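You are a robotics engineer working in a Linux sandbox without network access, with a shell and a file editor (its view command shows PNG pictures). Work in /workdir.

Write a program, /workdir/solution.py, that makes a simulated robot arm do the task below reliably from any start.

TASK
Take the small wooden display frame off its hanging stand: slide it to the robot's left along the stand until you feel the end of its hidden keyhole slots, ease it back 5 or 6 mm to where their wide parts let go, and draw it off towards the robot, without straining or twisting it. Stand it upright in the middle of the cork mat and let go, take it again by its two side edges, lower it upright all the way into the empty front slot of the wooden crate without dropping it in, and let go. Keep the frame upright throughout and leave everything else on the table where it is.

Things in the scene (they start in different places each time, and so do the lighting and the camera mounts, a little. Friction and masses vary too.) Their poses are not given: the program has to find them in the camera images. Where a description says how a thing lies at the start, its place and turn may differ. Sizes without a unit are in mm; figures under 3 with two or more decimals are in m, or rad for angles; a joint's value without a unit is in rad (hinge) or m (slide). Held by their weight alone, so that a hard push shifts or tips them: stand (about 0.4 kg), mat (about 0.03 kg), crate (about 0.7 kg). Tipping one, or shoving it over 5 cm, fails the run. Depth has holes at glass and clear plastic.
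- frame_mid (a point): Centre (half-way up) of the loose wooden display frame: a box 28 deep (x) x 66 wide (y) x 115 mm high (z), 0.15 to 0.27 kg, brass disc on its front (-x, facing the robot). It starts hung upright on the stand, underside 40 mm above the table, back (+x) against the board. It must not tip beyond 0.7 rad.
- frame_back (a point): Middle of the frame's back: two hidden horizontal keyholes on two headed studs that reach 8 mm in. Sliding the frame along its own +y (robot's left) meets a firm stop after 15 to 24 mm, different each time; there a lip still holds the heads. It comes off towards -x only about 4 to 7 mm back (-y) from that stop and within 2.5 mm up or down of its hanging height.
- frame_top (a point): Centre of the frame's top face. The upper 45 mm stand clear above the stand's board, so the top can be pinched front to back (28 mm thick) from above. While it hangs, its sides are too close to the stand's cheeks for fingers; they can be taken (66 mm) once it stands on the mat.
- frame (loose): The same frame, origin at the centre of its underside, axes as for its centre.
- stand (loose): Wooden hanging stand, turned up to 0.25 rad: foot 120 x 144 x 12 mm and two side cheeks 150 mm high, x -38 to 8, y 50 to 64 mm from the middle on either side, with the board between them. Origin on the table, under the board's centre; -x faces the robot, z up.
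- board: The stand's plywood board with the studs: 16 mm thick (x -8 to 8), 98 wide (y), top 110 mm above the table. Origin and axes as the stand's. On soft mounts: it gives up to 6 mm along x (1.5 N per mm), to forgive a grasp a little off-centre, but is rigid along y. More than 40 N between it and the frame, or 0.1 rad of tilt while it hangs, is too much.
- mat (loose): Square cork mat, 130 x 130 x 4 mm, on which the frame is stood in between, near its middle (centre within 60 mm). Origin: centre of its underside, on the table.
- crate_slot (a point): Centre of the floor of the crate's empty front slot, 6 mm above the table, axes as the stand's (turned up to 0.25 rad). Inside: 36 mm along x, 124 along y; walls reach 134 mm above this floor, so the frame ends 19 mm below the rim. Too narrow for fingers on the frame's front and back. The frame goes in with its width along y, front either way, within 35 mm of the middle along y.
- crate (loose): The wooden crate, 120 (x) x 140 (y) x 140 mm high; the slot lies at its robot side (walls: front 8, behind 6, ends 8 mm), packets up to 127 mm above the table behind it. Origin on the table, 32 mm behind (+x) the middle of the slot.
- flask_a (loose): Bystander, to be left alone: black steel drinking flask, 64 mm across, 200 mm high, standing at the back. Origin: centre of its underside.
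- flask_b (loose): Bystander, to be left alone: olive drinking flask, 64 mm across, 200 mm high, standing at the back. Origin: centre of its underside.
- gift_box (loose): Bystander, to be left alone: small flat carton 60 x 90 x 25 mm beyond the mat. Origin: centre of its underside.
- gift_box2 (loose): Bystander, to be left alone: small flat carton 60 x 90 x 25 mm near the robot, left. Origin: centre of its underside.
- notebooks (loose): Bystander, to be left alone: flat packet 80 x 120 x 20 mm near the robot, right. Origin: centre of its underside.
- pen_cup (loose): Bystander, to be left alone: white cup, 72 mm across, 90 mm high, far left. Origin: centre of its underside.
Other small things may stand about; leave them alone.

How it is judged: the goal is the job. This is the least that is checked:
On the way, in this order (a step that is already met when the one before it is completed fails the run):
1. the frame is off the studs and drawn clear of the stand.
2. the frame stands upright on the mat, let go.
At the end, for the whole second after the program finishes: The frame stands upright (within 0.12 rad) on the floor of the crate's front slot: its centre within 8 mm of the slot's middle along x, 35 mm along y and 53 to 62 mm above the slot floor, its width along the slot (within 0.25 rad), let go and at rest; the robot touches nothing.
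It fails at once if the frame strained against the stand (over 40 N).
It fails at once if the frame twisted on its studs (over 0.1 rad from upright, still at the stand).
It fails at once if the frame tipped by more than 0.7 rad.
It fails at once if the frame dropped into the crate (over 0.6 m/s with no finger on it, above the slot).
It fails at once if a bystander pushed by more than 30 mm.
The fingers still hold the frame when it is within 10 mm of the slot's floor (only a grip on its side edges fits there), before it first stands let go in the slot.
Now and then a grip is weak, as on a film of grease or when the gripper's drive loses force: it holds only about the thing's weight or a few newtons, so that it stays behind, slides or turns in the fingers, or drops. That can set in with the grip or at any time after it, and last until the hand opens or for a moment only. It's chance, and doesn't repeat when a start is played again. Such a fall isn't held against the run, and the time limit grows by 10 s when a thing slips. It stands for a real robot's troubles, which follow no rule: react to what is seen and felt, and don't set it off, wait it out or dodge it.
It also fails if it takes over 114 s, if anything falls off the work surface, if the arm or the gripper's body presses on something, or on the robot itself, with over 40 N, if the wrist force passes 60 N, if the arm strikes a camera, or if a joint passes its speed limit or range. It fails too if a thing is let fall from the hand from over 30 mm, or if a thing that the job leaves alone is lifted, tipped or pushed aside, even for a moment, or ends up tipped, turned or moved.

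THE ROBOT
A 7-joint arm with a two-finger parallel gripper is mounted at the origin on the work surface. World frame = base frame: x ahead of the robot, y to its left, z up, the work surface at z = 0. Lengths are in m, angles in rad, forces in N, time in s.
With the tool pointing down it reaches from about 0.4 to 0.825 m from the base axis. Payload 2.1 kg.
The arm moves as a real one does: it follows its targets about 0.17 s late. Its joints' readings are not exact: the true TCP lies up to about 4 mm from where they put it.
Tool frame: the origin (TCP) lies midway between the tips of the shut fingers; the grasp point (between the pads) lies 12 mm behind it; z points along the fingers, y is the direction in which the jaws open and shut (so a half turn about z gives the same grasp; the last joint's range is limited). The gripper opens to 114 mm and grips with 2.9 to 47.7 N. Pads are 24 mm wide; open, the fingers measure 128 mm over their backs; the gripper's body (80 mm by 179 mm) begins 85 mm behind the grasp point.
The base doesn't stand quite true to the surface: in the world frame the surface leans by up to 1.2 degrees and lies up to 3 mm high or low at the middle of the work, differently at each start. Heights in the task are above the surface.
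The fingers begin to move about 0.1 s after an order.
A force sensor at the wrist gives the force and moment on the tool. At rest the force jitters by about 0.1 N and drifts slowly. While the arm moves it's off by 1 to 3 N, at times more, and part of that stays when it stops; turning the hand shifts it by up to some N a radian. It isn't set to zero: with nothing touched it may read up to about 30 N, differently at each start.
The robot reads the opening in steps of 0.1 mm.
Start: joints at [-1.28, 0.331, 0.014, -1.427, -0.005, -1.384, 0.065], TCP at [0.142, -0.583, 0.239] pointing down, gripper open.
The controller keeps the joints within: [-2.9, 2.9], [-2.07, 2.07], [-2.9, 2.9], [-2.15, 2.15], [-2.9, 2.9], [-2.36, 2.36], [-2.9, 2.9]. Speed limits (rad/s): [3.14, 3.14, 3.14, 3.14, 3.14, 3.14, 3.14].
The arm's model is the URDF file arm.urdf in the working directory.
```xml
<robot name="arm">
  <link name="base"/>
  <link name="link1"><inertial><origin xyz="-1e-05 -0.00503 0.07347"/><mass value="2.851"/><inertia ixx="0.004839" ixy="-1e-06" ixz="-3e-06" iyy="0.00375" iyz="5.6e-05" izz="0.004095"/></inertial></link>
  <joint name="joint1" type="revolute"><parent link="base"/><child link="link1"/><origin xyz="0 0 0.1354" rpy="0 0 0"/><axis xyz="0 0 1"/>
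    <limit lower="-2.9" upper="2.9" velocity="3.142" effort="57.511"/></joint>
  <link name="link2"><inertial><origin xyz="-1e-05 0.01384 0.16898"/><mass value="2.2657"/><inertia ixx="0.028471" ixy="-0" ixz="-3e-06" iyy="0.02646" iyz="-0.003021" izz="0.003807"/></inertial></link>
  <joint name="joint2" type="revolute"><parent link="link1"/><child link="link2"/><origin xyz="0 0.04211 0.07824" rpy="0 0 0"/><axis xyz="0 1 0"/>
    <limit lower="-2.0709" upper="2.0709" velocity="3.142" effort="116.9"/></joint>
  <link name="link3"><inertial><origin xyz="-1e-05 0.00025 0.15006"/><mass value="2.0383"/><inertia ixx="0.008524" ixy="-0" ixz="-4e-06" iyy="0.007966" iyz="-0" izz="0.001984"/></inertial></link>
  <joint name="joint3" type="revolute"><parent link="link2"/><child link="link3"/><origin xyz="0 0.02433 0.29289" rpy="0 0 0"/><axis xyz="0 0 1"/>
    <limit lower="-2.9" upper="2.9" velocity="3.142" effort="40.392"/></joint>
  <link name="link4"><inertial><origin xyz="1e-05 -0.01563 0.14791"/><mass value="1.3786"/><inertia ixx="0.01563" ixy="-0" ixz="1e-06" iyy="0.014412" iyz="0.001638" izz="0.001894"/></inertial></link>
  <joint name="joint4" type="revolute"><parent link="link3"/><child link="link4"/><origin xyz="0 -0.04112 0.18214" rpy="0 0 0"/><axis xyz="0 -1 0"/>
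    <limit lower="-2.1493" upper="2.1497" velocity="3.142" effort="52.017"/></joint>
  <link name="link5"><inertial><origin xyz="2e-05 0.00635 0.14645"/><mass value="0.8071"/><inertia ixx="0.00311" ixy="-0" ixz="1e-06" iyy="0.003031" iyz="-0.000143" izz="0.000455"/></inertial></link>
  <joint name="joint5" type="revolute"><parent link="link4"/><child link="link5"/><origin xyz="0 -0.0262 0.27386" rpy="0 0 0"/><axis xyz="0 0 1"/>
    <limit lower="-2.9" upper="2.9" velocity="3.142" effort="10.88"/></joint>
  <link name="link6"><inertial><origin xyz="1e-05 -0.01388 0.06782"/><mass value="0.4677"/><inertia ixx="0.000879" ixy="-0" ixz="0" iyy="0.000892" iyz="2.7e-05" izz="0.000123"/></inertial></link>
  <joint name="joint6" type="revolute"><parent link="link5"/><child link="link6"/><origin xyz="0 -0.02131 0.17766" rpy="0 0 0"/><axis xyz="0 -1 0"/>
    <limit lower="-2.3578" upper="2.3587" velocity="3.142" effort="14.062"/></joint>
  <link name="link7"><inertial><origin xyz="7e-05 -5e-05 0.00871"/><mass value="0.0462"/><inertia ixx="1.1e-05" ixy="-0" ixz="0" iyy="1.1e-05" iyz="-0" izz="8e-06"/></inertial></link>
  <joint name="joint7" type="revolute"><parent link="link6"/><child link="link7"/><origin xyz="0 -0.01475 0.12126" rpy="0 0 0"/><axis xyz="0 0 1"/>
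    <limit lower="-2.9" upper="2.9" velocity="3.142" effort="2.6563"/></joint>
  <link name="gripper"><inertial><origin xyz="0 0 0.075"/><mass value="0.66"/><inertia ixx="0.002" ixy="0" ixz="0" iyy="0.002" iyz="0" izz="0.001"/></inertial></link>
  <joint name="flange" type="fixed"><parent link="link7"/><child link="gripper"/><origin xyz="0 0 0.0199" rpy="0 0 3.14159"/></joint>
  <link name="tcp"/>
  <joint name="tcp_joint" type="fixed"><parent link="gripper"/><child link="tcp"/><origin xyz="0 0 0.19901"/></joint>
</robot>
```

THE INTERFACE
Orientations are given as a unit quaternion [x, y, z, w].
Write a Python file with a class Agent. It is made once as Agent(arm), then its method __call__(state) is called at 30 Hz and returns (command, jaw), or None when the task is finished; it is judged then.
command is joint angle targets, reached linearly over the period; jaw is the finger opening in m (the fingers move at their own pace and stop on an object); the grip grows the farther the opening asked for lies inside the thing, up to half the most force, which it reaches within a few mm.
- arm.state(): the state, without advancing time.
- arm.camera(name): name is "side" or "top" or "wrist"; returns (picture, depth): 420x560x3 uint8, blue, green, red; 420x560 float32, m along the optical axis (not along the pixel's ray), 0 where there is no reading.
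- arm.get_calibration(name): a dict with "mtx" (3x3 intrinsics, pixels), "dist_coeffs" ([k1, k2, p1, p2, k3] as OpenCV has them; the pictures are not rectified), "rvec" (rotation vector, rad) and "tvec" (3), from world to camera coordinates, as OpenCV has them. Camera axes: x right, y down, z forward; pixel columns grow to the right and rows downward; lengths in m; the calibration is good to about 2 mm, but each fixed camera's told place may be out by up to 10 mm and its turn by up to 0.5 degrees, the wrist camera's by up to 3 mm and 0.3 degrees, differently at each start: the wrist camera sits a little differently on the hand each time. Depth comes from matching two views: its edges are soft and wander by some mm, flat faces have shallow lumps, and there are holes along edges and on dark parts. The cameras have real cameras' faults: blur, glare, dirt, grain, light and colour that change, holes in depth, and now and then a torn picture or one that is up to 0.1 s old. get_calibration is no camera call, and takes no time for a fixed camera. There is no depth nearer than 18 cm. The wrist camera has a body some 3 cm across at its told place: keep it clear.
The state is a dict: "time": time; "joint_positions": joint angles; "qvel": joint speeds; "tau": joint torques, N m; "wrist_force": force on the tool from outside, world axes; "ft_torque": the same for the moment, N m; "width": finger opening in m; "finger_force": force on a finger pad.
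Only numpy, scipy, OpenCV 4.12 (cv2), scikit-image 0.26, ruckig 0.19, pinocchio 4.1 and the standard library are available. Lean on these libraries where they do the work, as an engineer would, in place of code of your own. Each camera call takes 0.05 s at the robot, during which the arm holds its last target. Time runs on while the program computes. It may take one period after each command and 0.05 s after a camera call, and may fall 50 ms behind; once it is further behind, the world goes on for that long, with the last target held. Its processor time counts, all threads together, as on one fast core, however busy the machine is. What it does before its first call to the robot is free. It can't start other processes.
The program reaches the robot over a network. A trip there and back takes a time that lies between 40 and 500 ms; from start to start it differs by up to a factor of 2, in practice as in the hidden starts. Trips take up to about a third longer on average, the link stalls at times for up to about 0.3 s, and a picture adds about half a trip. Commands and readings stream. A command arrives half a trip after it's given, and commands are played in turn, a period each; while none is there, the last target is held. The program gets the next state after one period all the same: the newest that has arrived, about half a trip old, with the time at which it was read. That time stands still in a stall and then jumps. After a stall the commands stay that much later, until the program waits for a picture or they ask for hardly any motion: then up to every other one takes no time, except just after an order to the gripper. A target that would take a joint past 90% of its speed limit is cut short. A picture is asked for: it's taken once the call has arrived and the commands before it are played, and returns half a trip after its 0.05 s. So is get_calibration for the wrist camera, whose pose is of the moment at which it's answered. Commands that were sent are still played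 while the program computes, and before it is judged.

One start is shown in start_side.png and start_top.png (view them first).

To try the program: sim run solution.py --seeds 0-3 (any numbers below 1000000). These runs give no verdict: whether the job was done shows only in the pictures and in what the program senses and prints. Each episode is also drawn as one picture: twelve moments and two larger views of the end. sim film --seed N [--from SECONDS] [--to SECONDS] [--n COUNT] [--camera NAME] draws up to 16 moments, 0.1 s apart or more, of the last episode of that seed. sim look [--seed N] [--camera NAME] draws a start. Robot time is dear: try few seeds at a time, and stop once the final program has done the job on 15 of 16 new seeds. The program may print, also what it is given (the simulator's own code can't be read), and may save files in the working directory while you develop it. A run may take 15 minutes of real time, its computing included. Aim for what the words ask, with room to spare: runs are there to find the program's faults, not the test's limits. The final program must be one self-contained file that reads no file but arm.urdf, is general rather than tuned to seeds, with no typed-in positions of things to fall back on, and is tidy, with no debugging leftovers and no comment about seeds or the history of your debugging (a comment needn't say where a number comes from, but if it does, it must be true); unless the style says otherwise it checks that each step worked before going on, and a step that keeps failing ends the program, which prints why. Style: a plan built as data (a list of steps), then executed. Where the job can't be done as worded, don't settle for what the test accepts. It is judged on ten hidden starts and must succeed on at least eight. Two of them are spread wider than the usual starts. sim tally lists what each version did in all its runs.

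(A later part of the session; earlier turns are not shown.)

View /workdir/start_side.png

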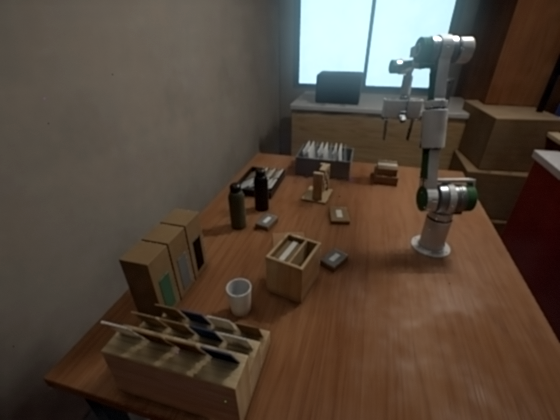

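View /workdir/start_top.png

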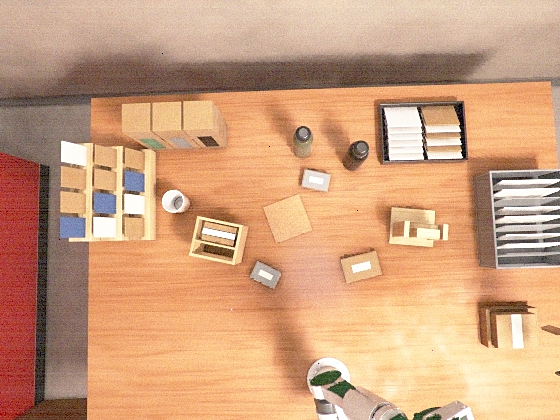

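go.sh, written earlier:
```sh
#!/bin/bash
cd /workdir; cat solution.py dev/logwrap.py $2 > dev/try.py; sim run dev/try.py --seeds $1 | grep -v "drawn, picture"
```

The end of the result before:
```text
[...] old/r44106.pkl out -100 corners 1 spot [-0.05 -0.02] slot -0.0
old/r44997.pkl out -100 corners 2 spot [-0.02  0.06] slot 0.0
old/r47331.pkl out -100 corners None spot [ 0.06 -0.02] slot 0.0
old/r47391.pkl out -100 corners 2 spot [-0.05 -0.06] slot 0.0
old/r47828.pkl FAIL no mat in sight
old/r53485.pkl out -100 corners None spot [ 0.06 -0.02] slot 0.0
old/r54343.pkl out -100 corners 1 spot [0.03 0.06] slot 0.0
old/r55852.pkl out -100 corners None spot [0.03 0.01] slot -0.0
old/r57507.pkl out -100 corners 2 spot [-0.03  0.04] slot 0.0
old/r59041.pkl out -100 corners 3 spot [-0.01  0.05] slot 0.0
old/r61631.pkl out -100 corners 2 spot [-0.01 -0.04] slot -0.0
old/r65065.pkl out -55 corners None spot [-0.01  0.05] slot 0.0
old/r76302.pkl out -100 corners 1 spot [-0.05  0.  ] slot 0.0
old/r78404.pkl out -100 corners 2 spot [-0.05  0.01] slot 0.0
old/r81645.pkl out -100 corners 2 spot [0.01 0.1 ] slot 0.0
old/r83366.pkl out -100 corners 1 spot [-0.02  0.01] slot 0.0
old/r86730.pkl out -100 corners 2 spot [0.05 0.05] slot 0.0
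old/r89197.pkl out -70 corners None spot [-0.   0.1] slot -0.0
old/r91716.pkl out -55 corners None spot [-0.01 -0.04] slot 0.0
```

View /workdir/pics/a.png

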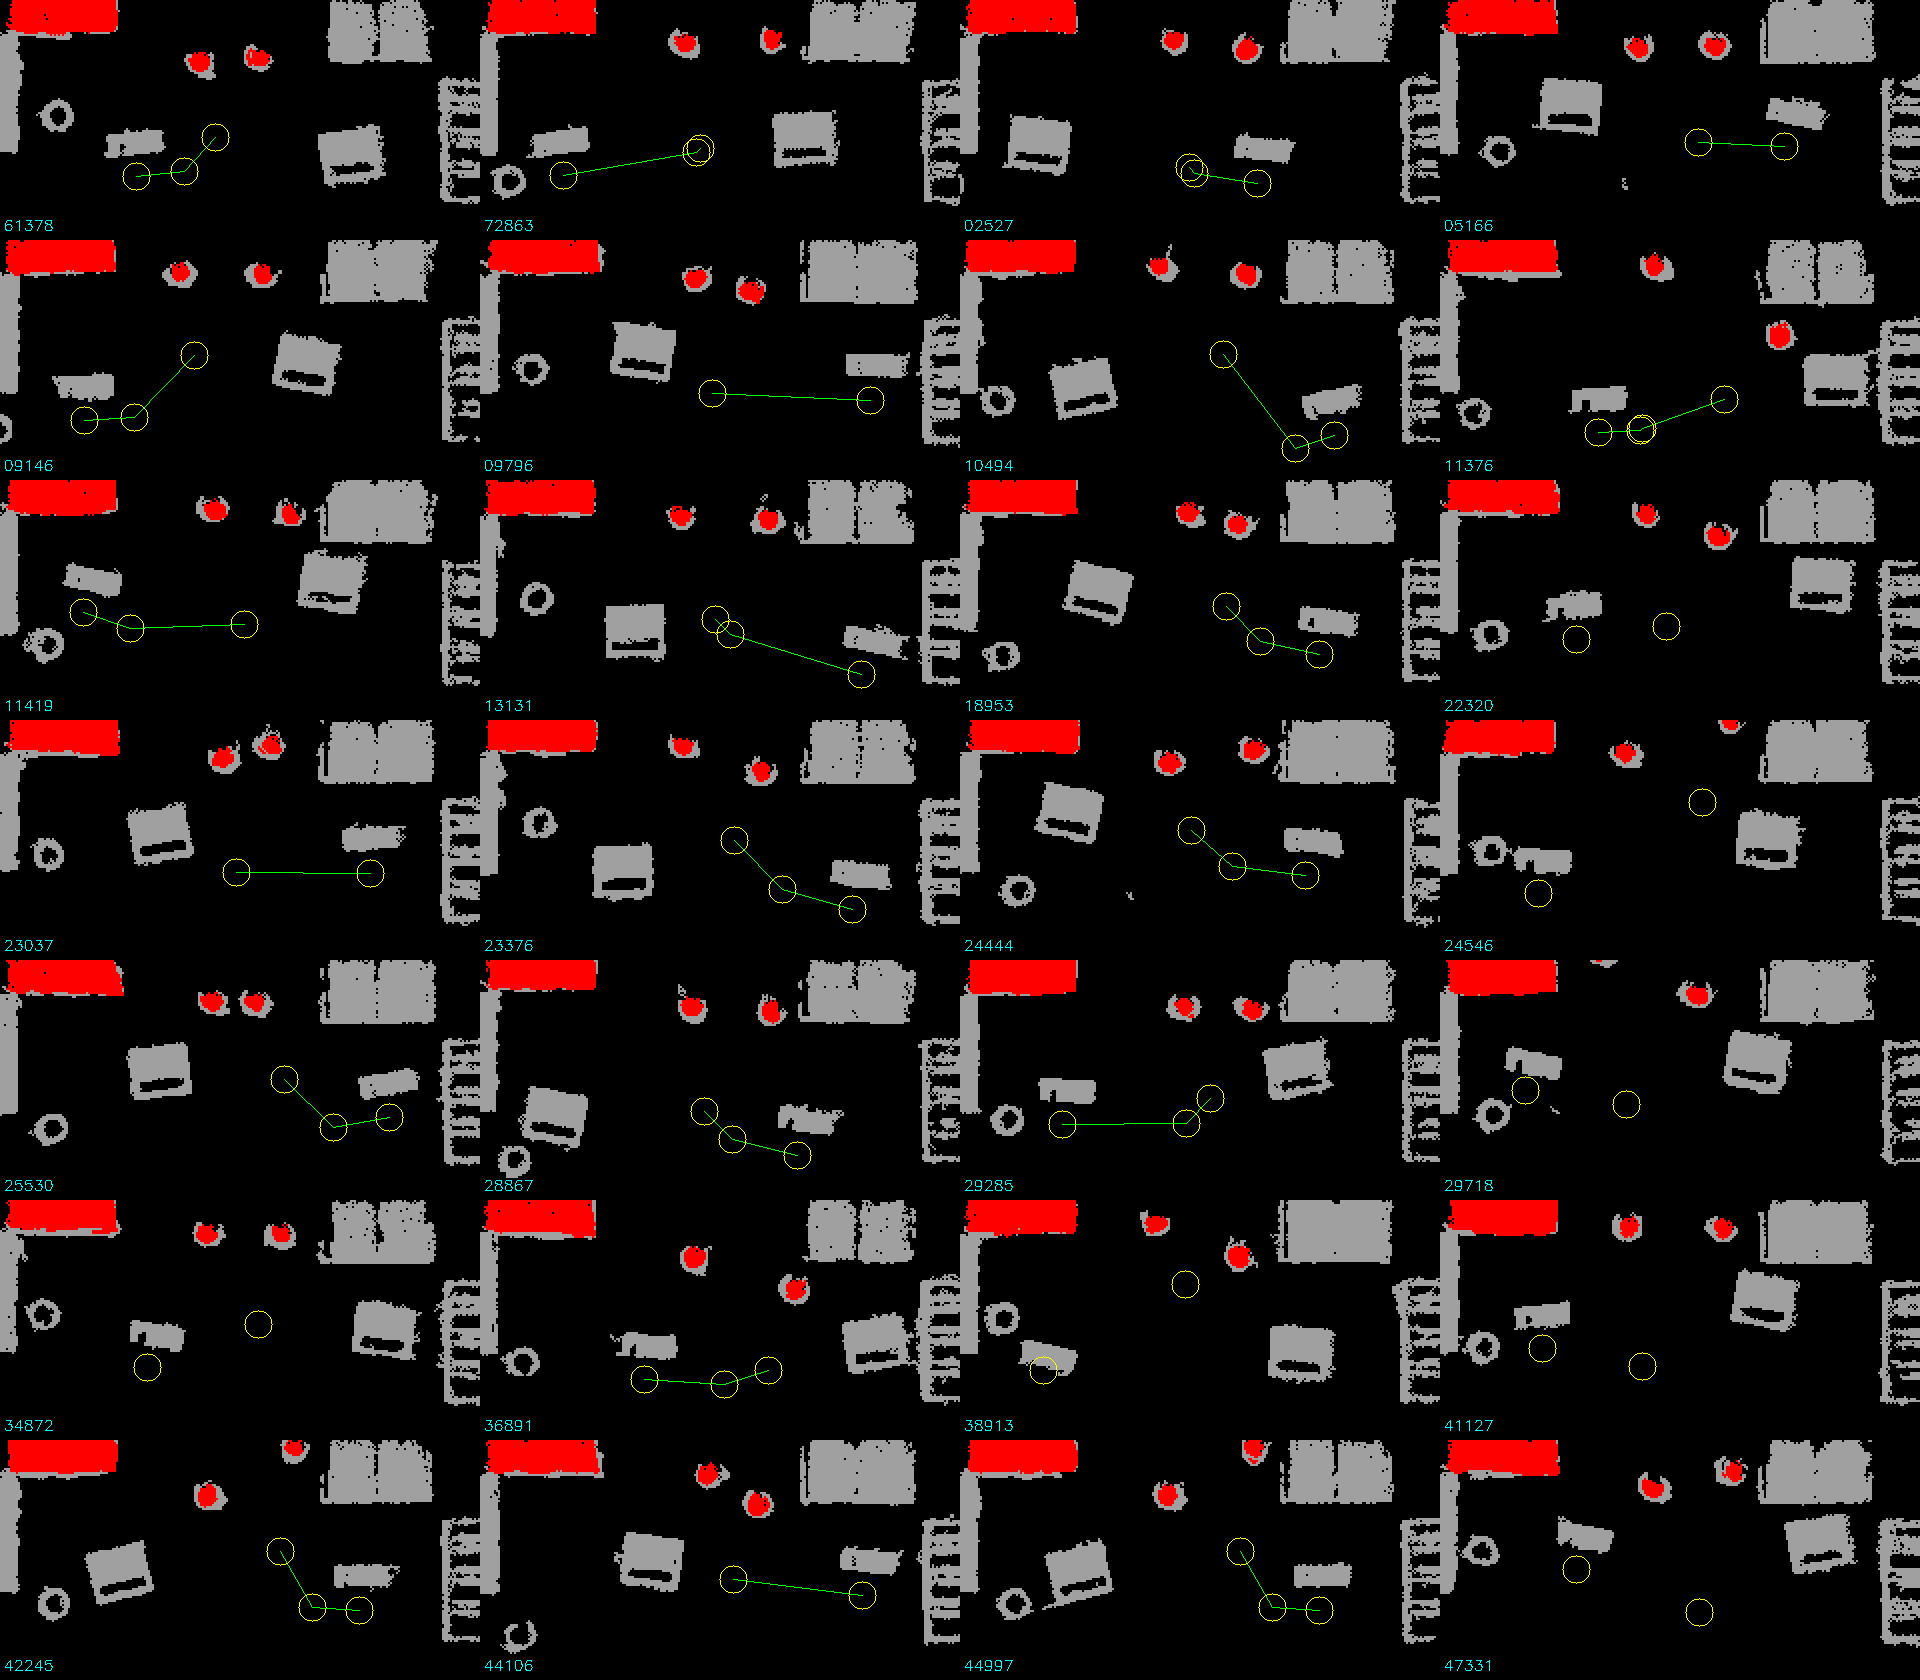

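```bash
cd /workdir && cat -n solution.py | sed -n 1,480p
```

```bash
cd /workdir && cat -n solution.py | sed -n 481,1000p
```

```bash
cd /workdir && cat dev/f9.py; cat dev/go.sh; sim tally | tail -20
```

```text
     1	"""Take the display frame off its keyhole stand, stand it on the mat, re-grip it and file it in the crate.
     2	
     3	The top camera finds the stand and the crate roughly. Everything precise comes from the wrist camera's depth,
     4	fitted with the things' known shapes, and from the wrist force. PLAN, at the end, lists the steps.
     5	"""
     6	from collections import Counter, deque, namedtuple
     7	from itertools import product
     8	
     9	import cv2
    10	import numpy as np
    11	import pinocchio as pin
    12	from numpy.linalg import inv, norm
    13	from ruckig import InputParameter, Ruckig, Trajectory
    14	from scipy.ndimage import distance_transform_edt
    15	from scipy.optimize import least_squares
    16	from skimage.graph import MCP_Geometric
    17	from skimage.morphology import remove_small_objects
    18	
    19	cv2.setNumThreads(1)
    20	
    21	DT = 1 / 30
    22	MM = 1e-3
    23	QUARTER = np.pi / 2
    24	
    25	# Shapes are rows of boxes (x0, x1, y0, y1, z0, z1). The crate's is about the middle of its slot.
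    26	FRAME = MM * np.array([[-14, 14, -33, 33, 0, 115]])
    27	STAND = MM * np.array([[-38, 8, 50, 64, 0, 150], [-38, 8, -64, -50, 0, 150], [-8, 8, -49, 49, 0, 110]])
    28	CRATE = MM * np.array([[-26, -18, -70, 70, 0, 140], [18, 24, -70, 70, 0, 140], [86, 94, -70, 70, 0, 140],
    29	                       [-26, 94, 62, 70, 0, 140], [-26, 94, -70, -62, 0, 140]])
    30	THICK, WIDE, TALL = 28 * MM, 66 * MM, 115 * MM
    31	HANG_X, HANG_Z = -23 * MM, 40 * MM
    32	CHEEK_OUTSIDE, FOOT_SIDE, BOARD_TOP = 64 * MM, 72 * MM, 110 * MM
    33	MAT_HALF, MAT_TOP, MAT_MIDDLE = 65 * MM, 4 * MM, 48 * MM
    34	SLOT_FLOOR, RIM = 6 * MM, 140 * MM
    35	SLIDE_MIN, SLIDE_MAX, EASE_BACK = 15 * MM, 24 * MM, 5.4 * MM
    36	BOARD_STIFFNESS = 1.5 / MM
    37	
    38	OPEN = 114 * MM
    39	FIRM = 0.9 * 47.7 / 2  # least finger force of a sound grip
    40	GRIP_Z = TALL - 35 * MM  # height of the fingertips above the frame's underside
    41	BODY_HALF = np.array([40 * MM, 90 * MM])
    42	STUD_LEVER = 0.235  # from the force sensor down to the studs, with the frame pinched
    43	VIEW_Z, TRAVEL_Z = 0.215, 0.27  # fingertip heights; both clear the flasks
    44	TALL_THINGS = 0.165  # what stands higher may meet the gripper's body or the lifted frame
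    45	LOW_THINGS = HANG_Z - 7 * MM  # what stands higher may meet the frame carried at its hanging height
    46	CLEARANCE = 20 * MM
    47	WORK_CENTRE, WORK_RADIUS = np.array([0.55, 0.0]), 0.45  # the part of the table to which its plane is fitted
    48	NEAREST_REACH = 0.385
    49	TOUCH_DOWN = [(4 * MM, 0.025), (-6 * MM, 0.005)]  # (height, speed) stages for setting the frame down
    50	ATTEMPTS = 4
    51	
    52	
    53	class StepFailed(Exception):
    54	    """A step did not have its effect."""
    55	
    56	
    57	# ------------------------------------------------------------------ poses and motion
    58	
    59	def pose(x=0.0, y=0.0, z=0.0, yaw=0.0):
    60	    T = np.eye(4)
    61	    T[:3, :3] = pin.rpy.rpyToMatrix(0.0, 0.0, float(yaw))
    62	    T[:3, 3] = x, y, z
    63	    return T
    64	
    65	
    66	def turned(rotation_vector):
    67	    T = np.eye(4)
    68	    T[:3, :3] = pin.exp3(np.asarray(rotation_vector, float))
    69	    return T
    70	
    71	
    72	def hand(x=0.0, y=0.0, z=0.0, yaw=0.0):
    73	    """A tool pose that points down, with the wrist camera on the side given by yaw."""
    74	    return pose(x, y, z, yaw) @ np.diag([1.0, -1.0, -1.0, 1.0])
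    75	
    76	
    77	def apply(T, points):
    78	    return points @ T[:3, :3].T + T[:3, 3]
    79	
    80	
    81	def yaw_of(T):
    82	    return np.arctan2(T[1, 0], T[0, 0])
    83	
    84	
    85	def mean_pose(poses, weights=None):
    86	    twists = [pin.log6(inv(poses[0]) @ T).vector for T in poses]
    87	    return poses[0] @ pin.exp6(np.average(twists, axis=0, weights=weights)).homogeneous
    88	
    89	
    90	def progress(length, speed, acceleration, jerk):
    91	    """The share of a jerk-limited move, from rest to rest, that is done after each period."""
    92	    length = max(length, 1e-6)
    93	    request, trajectory = InputParameter(1), Trajectory(1)
    94	    request.current_position, request.target_position = [0.0], [length]
    95	    request.max_velocity, request.max_acceleration, request.max_jerk = [speed], [acceleration], [jerk]
    96	    Ruckig(1).calculate(request, trajectory)
    97	    times = np.arange(1, int(trajectory.duration / DT) + 2) * DT
    98	    return [trajectory.at_time(min(t, trajectory.duration))[0][0] / length for t in times]
    99	
   100	
   101	class Kinematics:
   102	    LIMITS = np.array([2.9, 2.07, 2.9, 2.15, 2.9, 2.36, 2.9]) - 0.025
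   103	
   104	    def __init__(self):
   105	        self.model = pin.buildModelFromUrdf("arm.urdf")
   106	        self.data = self.model.createData()
   107	        self.tcp = self.model.getFrameId("tcp")
   108	
   109	    def forward(self, q):
   110	        pin.framesForwardKinematics(self.model, self.data, np.asarray(q, float))
   111	        return self.data.oMf[self.tcp].homogeneous.copy()
   112	
   113	    def inverse(self, T, q):
   114	        """Joints near q for the tool pose T; the elbow stays up unless a joint limit needs it elsewhere."""
   115	        for _ in range(40):
   116	            now = self.forward(q)
   117	            error = np.r_[T[:3, 3] - now[:3, 3], pin.log3(T[:3, :3] @ now[:3, :3].T)]
   118	            J = pin.computeFrameJacobian(self.model, self.data, q, self.tcp, pin.LOCAL_WORLD_ALIGNED)
   119	            wish = np.clip(q, -self.LIMITS, self.LIMITS) - q
   120	            weight = np.where(wish != 0, 0.3, 1e-4)
   121	            wish[2], weight[2] = -q[2], 5e-3
   122	            step = np.linalg.solve(J.T @ J + np.diag(weight ** 2), J.T @ error + weight ** 2 * wish)
   123	            q = q + step * min(1.0, 0.3 / (abs(step).max() + 1e-12))
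   124	            if abs(step).max() < 1e-6:
   125	                break
   126	        if norm(error[:3]) > 3 * MM or norm(error[3:]) > 0.02:
   127	            raise StepFailed(f"the tool cannot reach {T[:3, 3].round(3)}")
   128	        return q
   129	
   130	
   131	# ------------------------------------------------------------------ seeing
   132	
   133	def pixel_rays(calibration):
   134	    v, u = np.mgrid[:420, :560]
   135	    pixels = np.stack([u, v], -1).reshape(-1, 1, 2).astype(float)
   136	    xy = cv2.undistortPointsIter(pixels, calibration["mtx"], calibration["dist_coeffs"], None, None,
   137	                                 (cv2.TERM_CRITERIA_COUNT, 12, 0))
   138	    return np.dstack([xy.reshape(420, 560, 2), np.ones((420, 560))])
   139	
   140	
   141	def camera_pose(calibration):
   142	    T = turned(np.ravel(calibration["rvec"]))
   143	    T[:3, 3] = np.ravel(calibration["tvec"])
   144	    return inv(T)
   145	
   146	
   147	def depth_points(depth, rays):
   148	    valid = depth > 0
   149	    return rays[valid] * depth[valid, None]
   150	
   151	
   152	def within(points, x=(-np.inf, np.inf), y=(-np.inf, np.inf), z=(-np.inf, np.inf)):
   153	    """The points inside ranges given in mm."""
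   154	    low, high = MM * np.array([x, y, z]).T
   155	    return points[((points > low) & (points < high)).all(1)]
   156	
   157	
   158	def thin(points, count):
   159	    return points[np.linspace(0, len(points) - 1, min(count, len(points))).astype(int)]
   160	
   161	
   162	def trimmed_fit(A, b):
   163	    """Linear least squares that drops outliers."""
   164	    keep = np.ones(len(b), bool)
   165	    for _ in range(10):
   166	        x = np.linalg.lstsq(A[keep], b[keep], rcond=None)[0]
   167	        residual = abs(b - A @ x)
   168	        keep = residual <= 3 * np.median(residual)
   169	    return x
   170	
   171	
   172	def table_pose(points, near, radius=0.25):
   173	    """The table's plane around `near`, as a pose whose x and y follow the world's."""
   174	    P = points[::5]
   175	    P = P[(abs(P[:, 2]) < 0.03) & (norm(P[:, :2] - near, axis=1) < radius)]
   176	    if len(P) < 300:
   177	        raise StepFailed("the table is not in the depth picture")
   178	    slope_x, slope_y, height = trimmed_fit(np.c_[P[:, :2] - near, np.ones(len(P))], P[:, 2])
   179	    return pose(*near, height) @ turned([slope_y, -slope_x, 0.0]) @ pose(*-near)
   180	
   181	
   182	def laid_on_table(points, T):
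   183	    return table_pose(points, T[:2, 3]) @ pose(*T[:2, 3], 0, yaw_of(T))
   184	
   185	
   186	class HeightMap:
   187	    """Heights above the table on a grid over the arm's reach; NaN where fewer than `least` points fell."""
   188	    CELL, CORNER, SHAPE = 5 * MM, np.array([0.15, -0.75]), (160, 300)
   189	    XY = CORNER + (np.moveaxis(np.indices(SHAPE), 0, -1) + 0.5) * CELL
   190	
   191	    def __init__(self, points, near, radius, least=1):
   192	        points = apply(inv(table_pose(points, near, radius)), points)
   193	        cells = self.cells(points[:, :2])
   194	        inside = ((cells >= 0) & (cells < self.SHAPE)).all(1) & (points[:, 2] < TRAVEL_Z - 0.02)
   195	        index, z = np.ravel_multi_index(cells[inside].T, self.SHAPE), points[inside, 2]
   196	        size = np.prod(self.SHAPE)
   197	        count = np.bincount(index, minlength=size)
   198	        top = np.full(size, -1.0)
   199	        np.maximum.at(top, index, z)
   200	        self.top = np.where(count >= least, top, np.nan).reshape(self.SHAPE)
   201	        self.mean = (np.bincount(index, z, size) / np.where(count >= least, count, np.nan)).reshape(self.SHAPE)
   202	
   203	    @classmethod
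   204	    def cells(cls, xy):
   205	        return np.floor((xy - cls.CORNER) / cls.CELL).astype(int)
   206	
   207	    @classmethod
   208	    def under(cls, T, boxes, margin):
   209	        """The cells within the outline of a shape."""
   210	        local = (cls.XY - T[:2, 3]) @ T[:2, :2]
   211	        return ((local > boxes[:, 0:4:2].min(0) - margin) & (local < boxes[:, 1:4:2].max(0) + margin)).all(2)
   212	
   213	    def above(self, height):
   214	        """Where something stands higher than `height`, without stray cells."""
   215	        mask = (self.top > height).astype("f4")
   216	        return (mask > 0) & (cv2.boxFilter(mask, -1, (3, 3), normalize=False) > 3.5)
   217	
   218	    @classmethod
   219	    def match(cls, inside, around, half_x, half_y, yaws):
   220	        """Score and pose of the rectangle with the best mean of `inside` within it plus `around` about it."""
   221	        gx, gy = np.mgrid[-26:27, -26:27] * cls.CELL
   222	        best = (-np.inf, None)
   223	        for yaw in yaws:
   224	            c, s = np.cos(yaw), np.sin(yaw)
   225	            d = np.maximum(abs(c * gx + s * gy) - half_x, abs(c * gy - s * gx) - half_y)
   226	            score = sum(cv2.filter2D(layer.astype("f4"), -1, (mask / mask.sum()).astype("f4"),
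   227	                                     borderType=cv2.BORDER_CONSTANT)
   228	                        for layer, mask in ((inside, d < 0), (around, (d > 6 * MM) & (d < 26 * MM))))
   229	            cell = np.unravel_index(score.argmax(), cls.SHAPE)
   230	            if score[cell] > best[0]:
   231	                best = (score[cell], pose(*cls.XY[cell], 0, yaw))
   232	        return best
   233	
   234	
   235	def box_distance(points, boxes):
   236	    """Signed distance from each point to the nearest of the boxes."""
   237	    d = abs(points[:, None] - (boxes[:, ::2] + boxes[:, 1::2]) / 2) - (boxes[:, 1::2] - boxes[:, ::2]) / 2
   238	    return (norm(np.maximum(d, 0), axis=2) + np.minimum(d.max(2), 0)).min(1)
   239	
   240	
   241	def refine(residual, x, scale, spreads):
   242	    """Iteratively reweighted least squares; what the residuals leave open stays where it is."""
   243	    for spread in spreads:
   244	        weight = 1 / np.hypot(1, residual(x) / spread) / MM
   245	        x = x + scale * least_squares(lambda u: np.r_[weight * residual(x + scale * u), u], 0 * x, max_nfev=6).x
   246	    return x
   247	
   248	
   249	def fit_shape(points, guess, shape, extra=()):
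   250	    """Slide and turn a shape on the table until it fits the points; returns its pose and `extra`, fitted too.
   251	
   252	    `shape(*extra)` gives the boxes, and `extra` moves only the last. Their top faces are fitted first, since
   253	    those cannot be mistaken for one another as the two faces of a thin wall can.
   254	    """
   255	    P, boxes = apply(inv(guess), points), shape(*extra)
   256	    P = within(P, (-130, 130), (-110, 110), (30, 170))
   257	    P = P[box_distance(P, boxes) < 0.03]
   258	    tops = thin(P[(abs(P[:, 2:] - boxes[:, 5]) < 2.5 * MM).any(1)], 900)
   259	    if len(tops) < 150:
   260	        raise StepFailed("too little of it shows in the depth picture")
   261	
   262	    def distance(x, Q):
   263	        return box_distance(apply(inv(pose(*x[:4])), Q), shape(*x[4:]))
   264	
   265	    def overhang(x):
   266	        xy, B = apply(inv(pose(*x[:4])), tops)[:, None, :2], shape(*x[4:])
   267	        d = np.maximum(np.maximum(B[:, 0:4:2] - xy, xy - B[:, 1:4:2]) + 0.5 * MM, 0)
   268	        return np.where(tops[:, 2:] < B[:, 5] + 2.5 * MM, norm(d, axis=2), 1.0).min(1)
   269	
   270	    scale = np.r_[0.01, 0.01, 0.01, 0.2, np.full(len(extra), 0.01)]
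   271	    x = refine(overhang, np.r_[np.zeros(4), extra], scale, MM * np.array([20, 5, 2]))
   272	    near = thin(P[abs(distance(x, P)) < 4 * MM], 1500)
   273	    x = refine(lambda x: distance(x, near), x, scale, MM * np.array([2, 1.2, 1.2]))
   274	    on_last = box_distance(apply(inv(pose(*x[:4])), tops), shape(*x[4:])[-1:]) < 2.5 * MM
   275	    if np.mean(abs(distance(x, tops)) < 2.5 * MM) < 0.8 or (len(extra) and on_last.sum() < 60):
   276	        raise StepFailed("the depth picture does not fit its shape")
   277	    return guess @ pose(*x[:4]), x[4:]
   278	
   279	
   280	def loaded_stand(y):
   281	    return np.vstack([STAND, FRAME + np.repeat([HANG_X, y, HANG_Z], 2)])
   282	
   283	
   284	def standing_frame(z):
   285	    return FRAME + np.repeat([0, 0, z], 2)
   286	
   287	
   288	def mount_correction(sightings):
   289	    """The small move of the camera on the hand that makes sightings (hand pose, thing's pose) of a thing agree."""
   290	    probes = np.array([[0, 0, 0.14], [0, 0, 0.0]])
   291	
   292	    def correction(x):
   293	        return pose(x[0], x[1]) @ turned([x[2], x[3], 0.0])
   294	
   295	    def disagreement(x):
   296	        seen = np.array([apply(H @ correction(x) @ inv(H) @ T, probes) for H, T in sightings])
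   297	        return np.r_[(seen - seen.mean(0)).ravel(), x * [0.05, 0.05, 0.01, 0.01]] / MM
   298	
   299	    return correction(least_squares(disagreement, np.zeros(4)).x)
   300	
   301	
   302	def room_around(xy, T, half):
   303	    """The distance from a rectangle of half sizes `half`, lying at T, to the nearest of the points."""
   304	    return norm(np.maximum(abs((xy - T[:2, 3]) @ T[:2, :2]) - half, 0), axis=1).min(initial=1.0)
   305	
   306	
   307	def route(blocked, start, goal):
   308	    """Corner points of a way for the frame from start to goal around the blocked cells, or None."""
   309	    room = distance_transform_edt(~blocked) * HeightMap.CELL
   310	    ends = [tuple(HeightMap.cells(p)) for p in (start, goal)]
   311	    radius = np.hypot(THICK, WIDE) / 2
   312	    needed = min(radius + CLEARANCE, *(room[end] - HeightMap.CELL for end in ends))
   313	    if needed < radius + CLEARANCE / 2:
   314	        return None
   315	    free = (room >= needed) & (norm(HeightMap.XY, axis=2) > NEAREST_REACH)
   316	    search = MCP_Geometric(np.where(free, 1 + 20 * np.maximum(0.08 - room, 0), -1))
   317	    if not np.isfinite(search.find_costs(ends[:1], ends[1:])[0][ends[1]]):
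   318	        return None
   319	    path = HeightMap.XY[tuple(np.array(search.traceback(ends[1])).T)]
   320	    corners, here = [], 0
   321	    while here < len(path) - 1:
   322	        here = next(i for i in range(len(path) - 1, here, -1) if i == here + 1
   323	                    or free[tuple(HeightMap.cells(np.linspace(path[here], path[i], 100)).T)].all())
   324	        corners.append(path[here])
   325	    return corners[:-1] + [goal]
   326	
   327	
   328	# ------------------------------------------------------------------ the robot
   329	
   330	class Robot:
   331	    """The arm's skills, as generators that yield one command per period."""
   332	
   333	    def __init__(self, arm):
   334	        self.arm, self.kinematics = arm, Kinematics()
   335	        self.readings = deque(maxlen=30)
   336	        self.update(arm.state())
   337	        self.q, self.jaw = np.array(self.state["joint_positions"], float), OPEN
   338	        self.home = pose(z=0.06) @ self.tcp()
   339	        self.held = None  # the opening at which the fingers hold the frame
   340	        top, wrist = arm.get_calibration("top"), arm.get_calibration("wrist")
   341	        self.top_pose, self.top_rays = camera_pose(top), pixel_rays(top)
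   342	        self.mount, self.wrist_rays = inv(self.tcp()) @ camera_pose(wrist), pixel_rays(wrist)
   343	
   344	    def update(self, state):
   345	        self.state = state
   346	        if not self.readings or state["time"] > self.readings[-1]["time"]:
   347	            self.readings.append(state)
   348	
   349	    def recent(self, key, count):
   350	        return np.array([state[key] for state in list(self.readings)[-count:]])
   351	
   352	    def tcp(self):
   353	        return self.kinematics.forward(self.state["joint_positions"])
   354	
   355	    def target(self):
   356	        return self.kinematics.forward(self.q)
   357	
   358	    def force(self, count=3):
   359	        return self.recent("wrist_force", count).mean(0)
   360	
   361	    def moment(self, count=3):
   362	        return self.recent("ft_torque", count).mean(0)
   363	
   364	    def tick(self):
   365	        """One period at the present targets, keeping watch on what is held."""
   366	        yield self.q, self.jaw
   367	        if self.held is not None and (self.recent("width", 2) < self.held - 4 * MM).all():
   368	            self.held = None
   369	            raise StepFailed("the frame slipped from the fingers")
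   370	
   371	    def weak(self):
   372	        return (self.recent("finger_force", 2) < FIRM).all()
   373	
   374	    def aim(self, T):
   375	        self.q = self.kinematics.inverse(T, self.q)
   376	        yield from self.tick()
   377	
   378	    def wait(self, seconds, until=lambda: False):
   379	        end = self.state["time"] + seconds
   380	        while not until():
   381	            if self.state["time"] >= end:
   382	                return False
   383	            yield from self.tick()
   384	        return True
   385	
   386	    def settle(self, tolerance=1e-3):
   387	        yield from self.wait(1.8, lambda: abs(self.recent("joint_positions", 3) - self.q).max() < tolerance)
   388	
   389	    def swing(self, T):
   390	        """A move in joint space, for the empty hand above the things."""
   391	        start, seed = self.q, self.q.copy()
   392	        seed[0] = np.arctan2(T[1, 3], T[0, 3])
   393	        seed[6] = np.clip(seed[0] - yaw_of(T), -2.8, 2.8)
   394	        way = self.kinematics.inverse(T, seed) - start
   395	        for share in progress(np.max(abs(way) / [1.2, 1.0, 1.2, 1.2, 1.5, 1.5, 2.3]), 1.0, 2.5, 15.0):
   396	            self.q = start + share * way
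   397	            yield from self.tick()
   398	
   399	    def line(self, T, speed=0.2, until=lambda: False):
   400	        """A straight move of the tool. Returns True if `until` cut it short."""
   401	        start = self.target()
   402	        turn = yaw_of(T) - yaw_of(start)
   403	        lean = [pin.log3((X @ inv(hand(yaw=yaw_of(X))))[:3, :3]) for X in (start, T)]
   404	        length = max(norm(T[:3, 3] - start[:3, 3]), 0.15 * abs(turn), 0.2 * norm(lean[1] - lean[0]))
   405	        for u in progress(length, speed, 0.6, 4.0):
   406	            if until():
   407	                return True
   408	            yield from self.aim(pose(*(1 - u) * start[:3, 3] + u * T[:3, 3])
   409	                                @ turned((1 - u) * lean[0] + u * lean[1]) @ hand(yaw=yaw_of(start) + u * turn))
   410	        return False
   411	
   412	    def nudge(self, offset, speed=0.2, until=lambda: False):
   413	        return (yield from self.line(pose(*offset) @ self.target(), speed, until))
   414	
   415	    def rise(self, height):
   416	        if self.target()[2, 3] < height:
   417	            yield from self.nudge([0, 0, height - self.target()[2, 3]], 0.3)
   418	
   419	    def set_jaw(self, opening, speed=0.3):
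   420	        for self.jaw in np.linspace(self.jaw, opening, int(abs(opening - self.jaw) / speed / DT) + 2)[1:]:
   421	            yield from self.tick()
   422	
   423	    def grip(self, size):
   424	        yield from self.set_jaw(min(self.jaw, size + 6 * MM))
   425	        yield from self.set_jaw(size - 10 * MM, 0.04)
   426	        firm = yield from self.wait(1.4, lambda: (self.recent("finger_force", 5) > FIRM).all())
   427	        if abs(self.state["width"] - size) > 3 * MM:
   428	            raise StepFailed(f"the fingers stopped at {self.state['width'] / MM:.0f} mm")
   429	        self.held = self.state["width"]
   430	        if not firm:
   431	            raise StepFailed("the grip is weak")
   432	
   433	    def release(self, opening):
   434	        self.held = None
   435	        yield from self.set_jaw(opening, 0.1)
   436	        if not (yield from self.wait(2.0, lambda: self.state["width"] > opening - 2 * MM)):
   437	            raise StepFailed("the fingers do not open")
   438	
   439	    def top_points(self):
   440	        return apply(self.top_pose, depth_points(self.arm.camera("top")[1], self.top_rays))
   441	
   442	    def look(self):
   443	        """What the wrist camera sees once the arm is still, as points in the world."""
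   444	        yield from self.settle(4e-3)
   445	        depth = self.arm.camera("wrist")[1]
   446	        self.update(self.arm.state())
   447	        return apply(self.tcp() @ self.mount, depth_points(depth, self.wrist_rays))
   448	
   449	    def sight(self, guess, shape, extra=()):
   450	        """Fit a shape near `guess`, with fresh pictures if one is spoilt; returns pose, extra and all points."""
   451	        for remaining in (2, 1, 0):
   452	            points = yield from self.look()
   453	            try:
   454	                return *fit_shape(points, laid_on_table(points, guess), shape, extra), points
   455	            except StepFailed:
   456	                if not remaining:
   457	                    raise
   458	
   459	
   460	# ------------------------------------------------------------------ the job
   461	
   462	class Job:
   463	    """What is known of the scene, the steps, and the ways back after a step has failed.
   464	
   465	    A step raises StepFailed unless it had its effect, and may return a note on how it went. A way back returns
   466	    the step at which the plan goes on.
   467	    """
   468	
   469	    def __init__(self, robot):
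   470	        self.robot = robot
   471	        self.maps = []
   472	        self.overview = None  # the top camera's points, and where they put the midpoint of stand and crate
   473	        self.stand = self.crate = self.mat = None
   474	        self.crate_view = None  # the hand's pose when the crate was measured
   475	        self.frame = None  # where the frame last hung or stood
   476	        self.footing = MAT_TOP  # the height above the table at which it stood
   477	        self.spot = self.slot = None  # where it is to stand on the mat and in the crate
   478	        self.in_hand = None  # its pose in the tool's
   479	        self.as_gripped = None  # the same when the grip was fresh, if known
   480	        self.at_start = self.at_stop = None  # its y on the stand at the start and at the end of the slots
```

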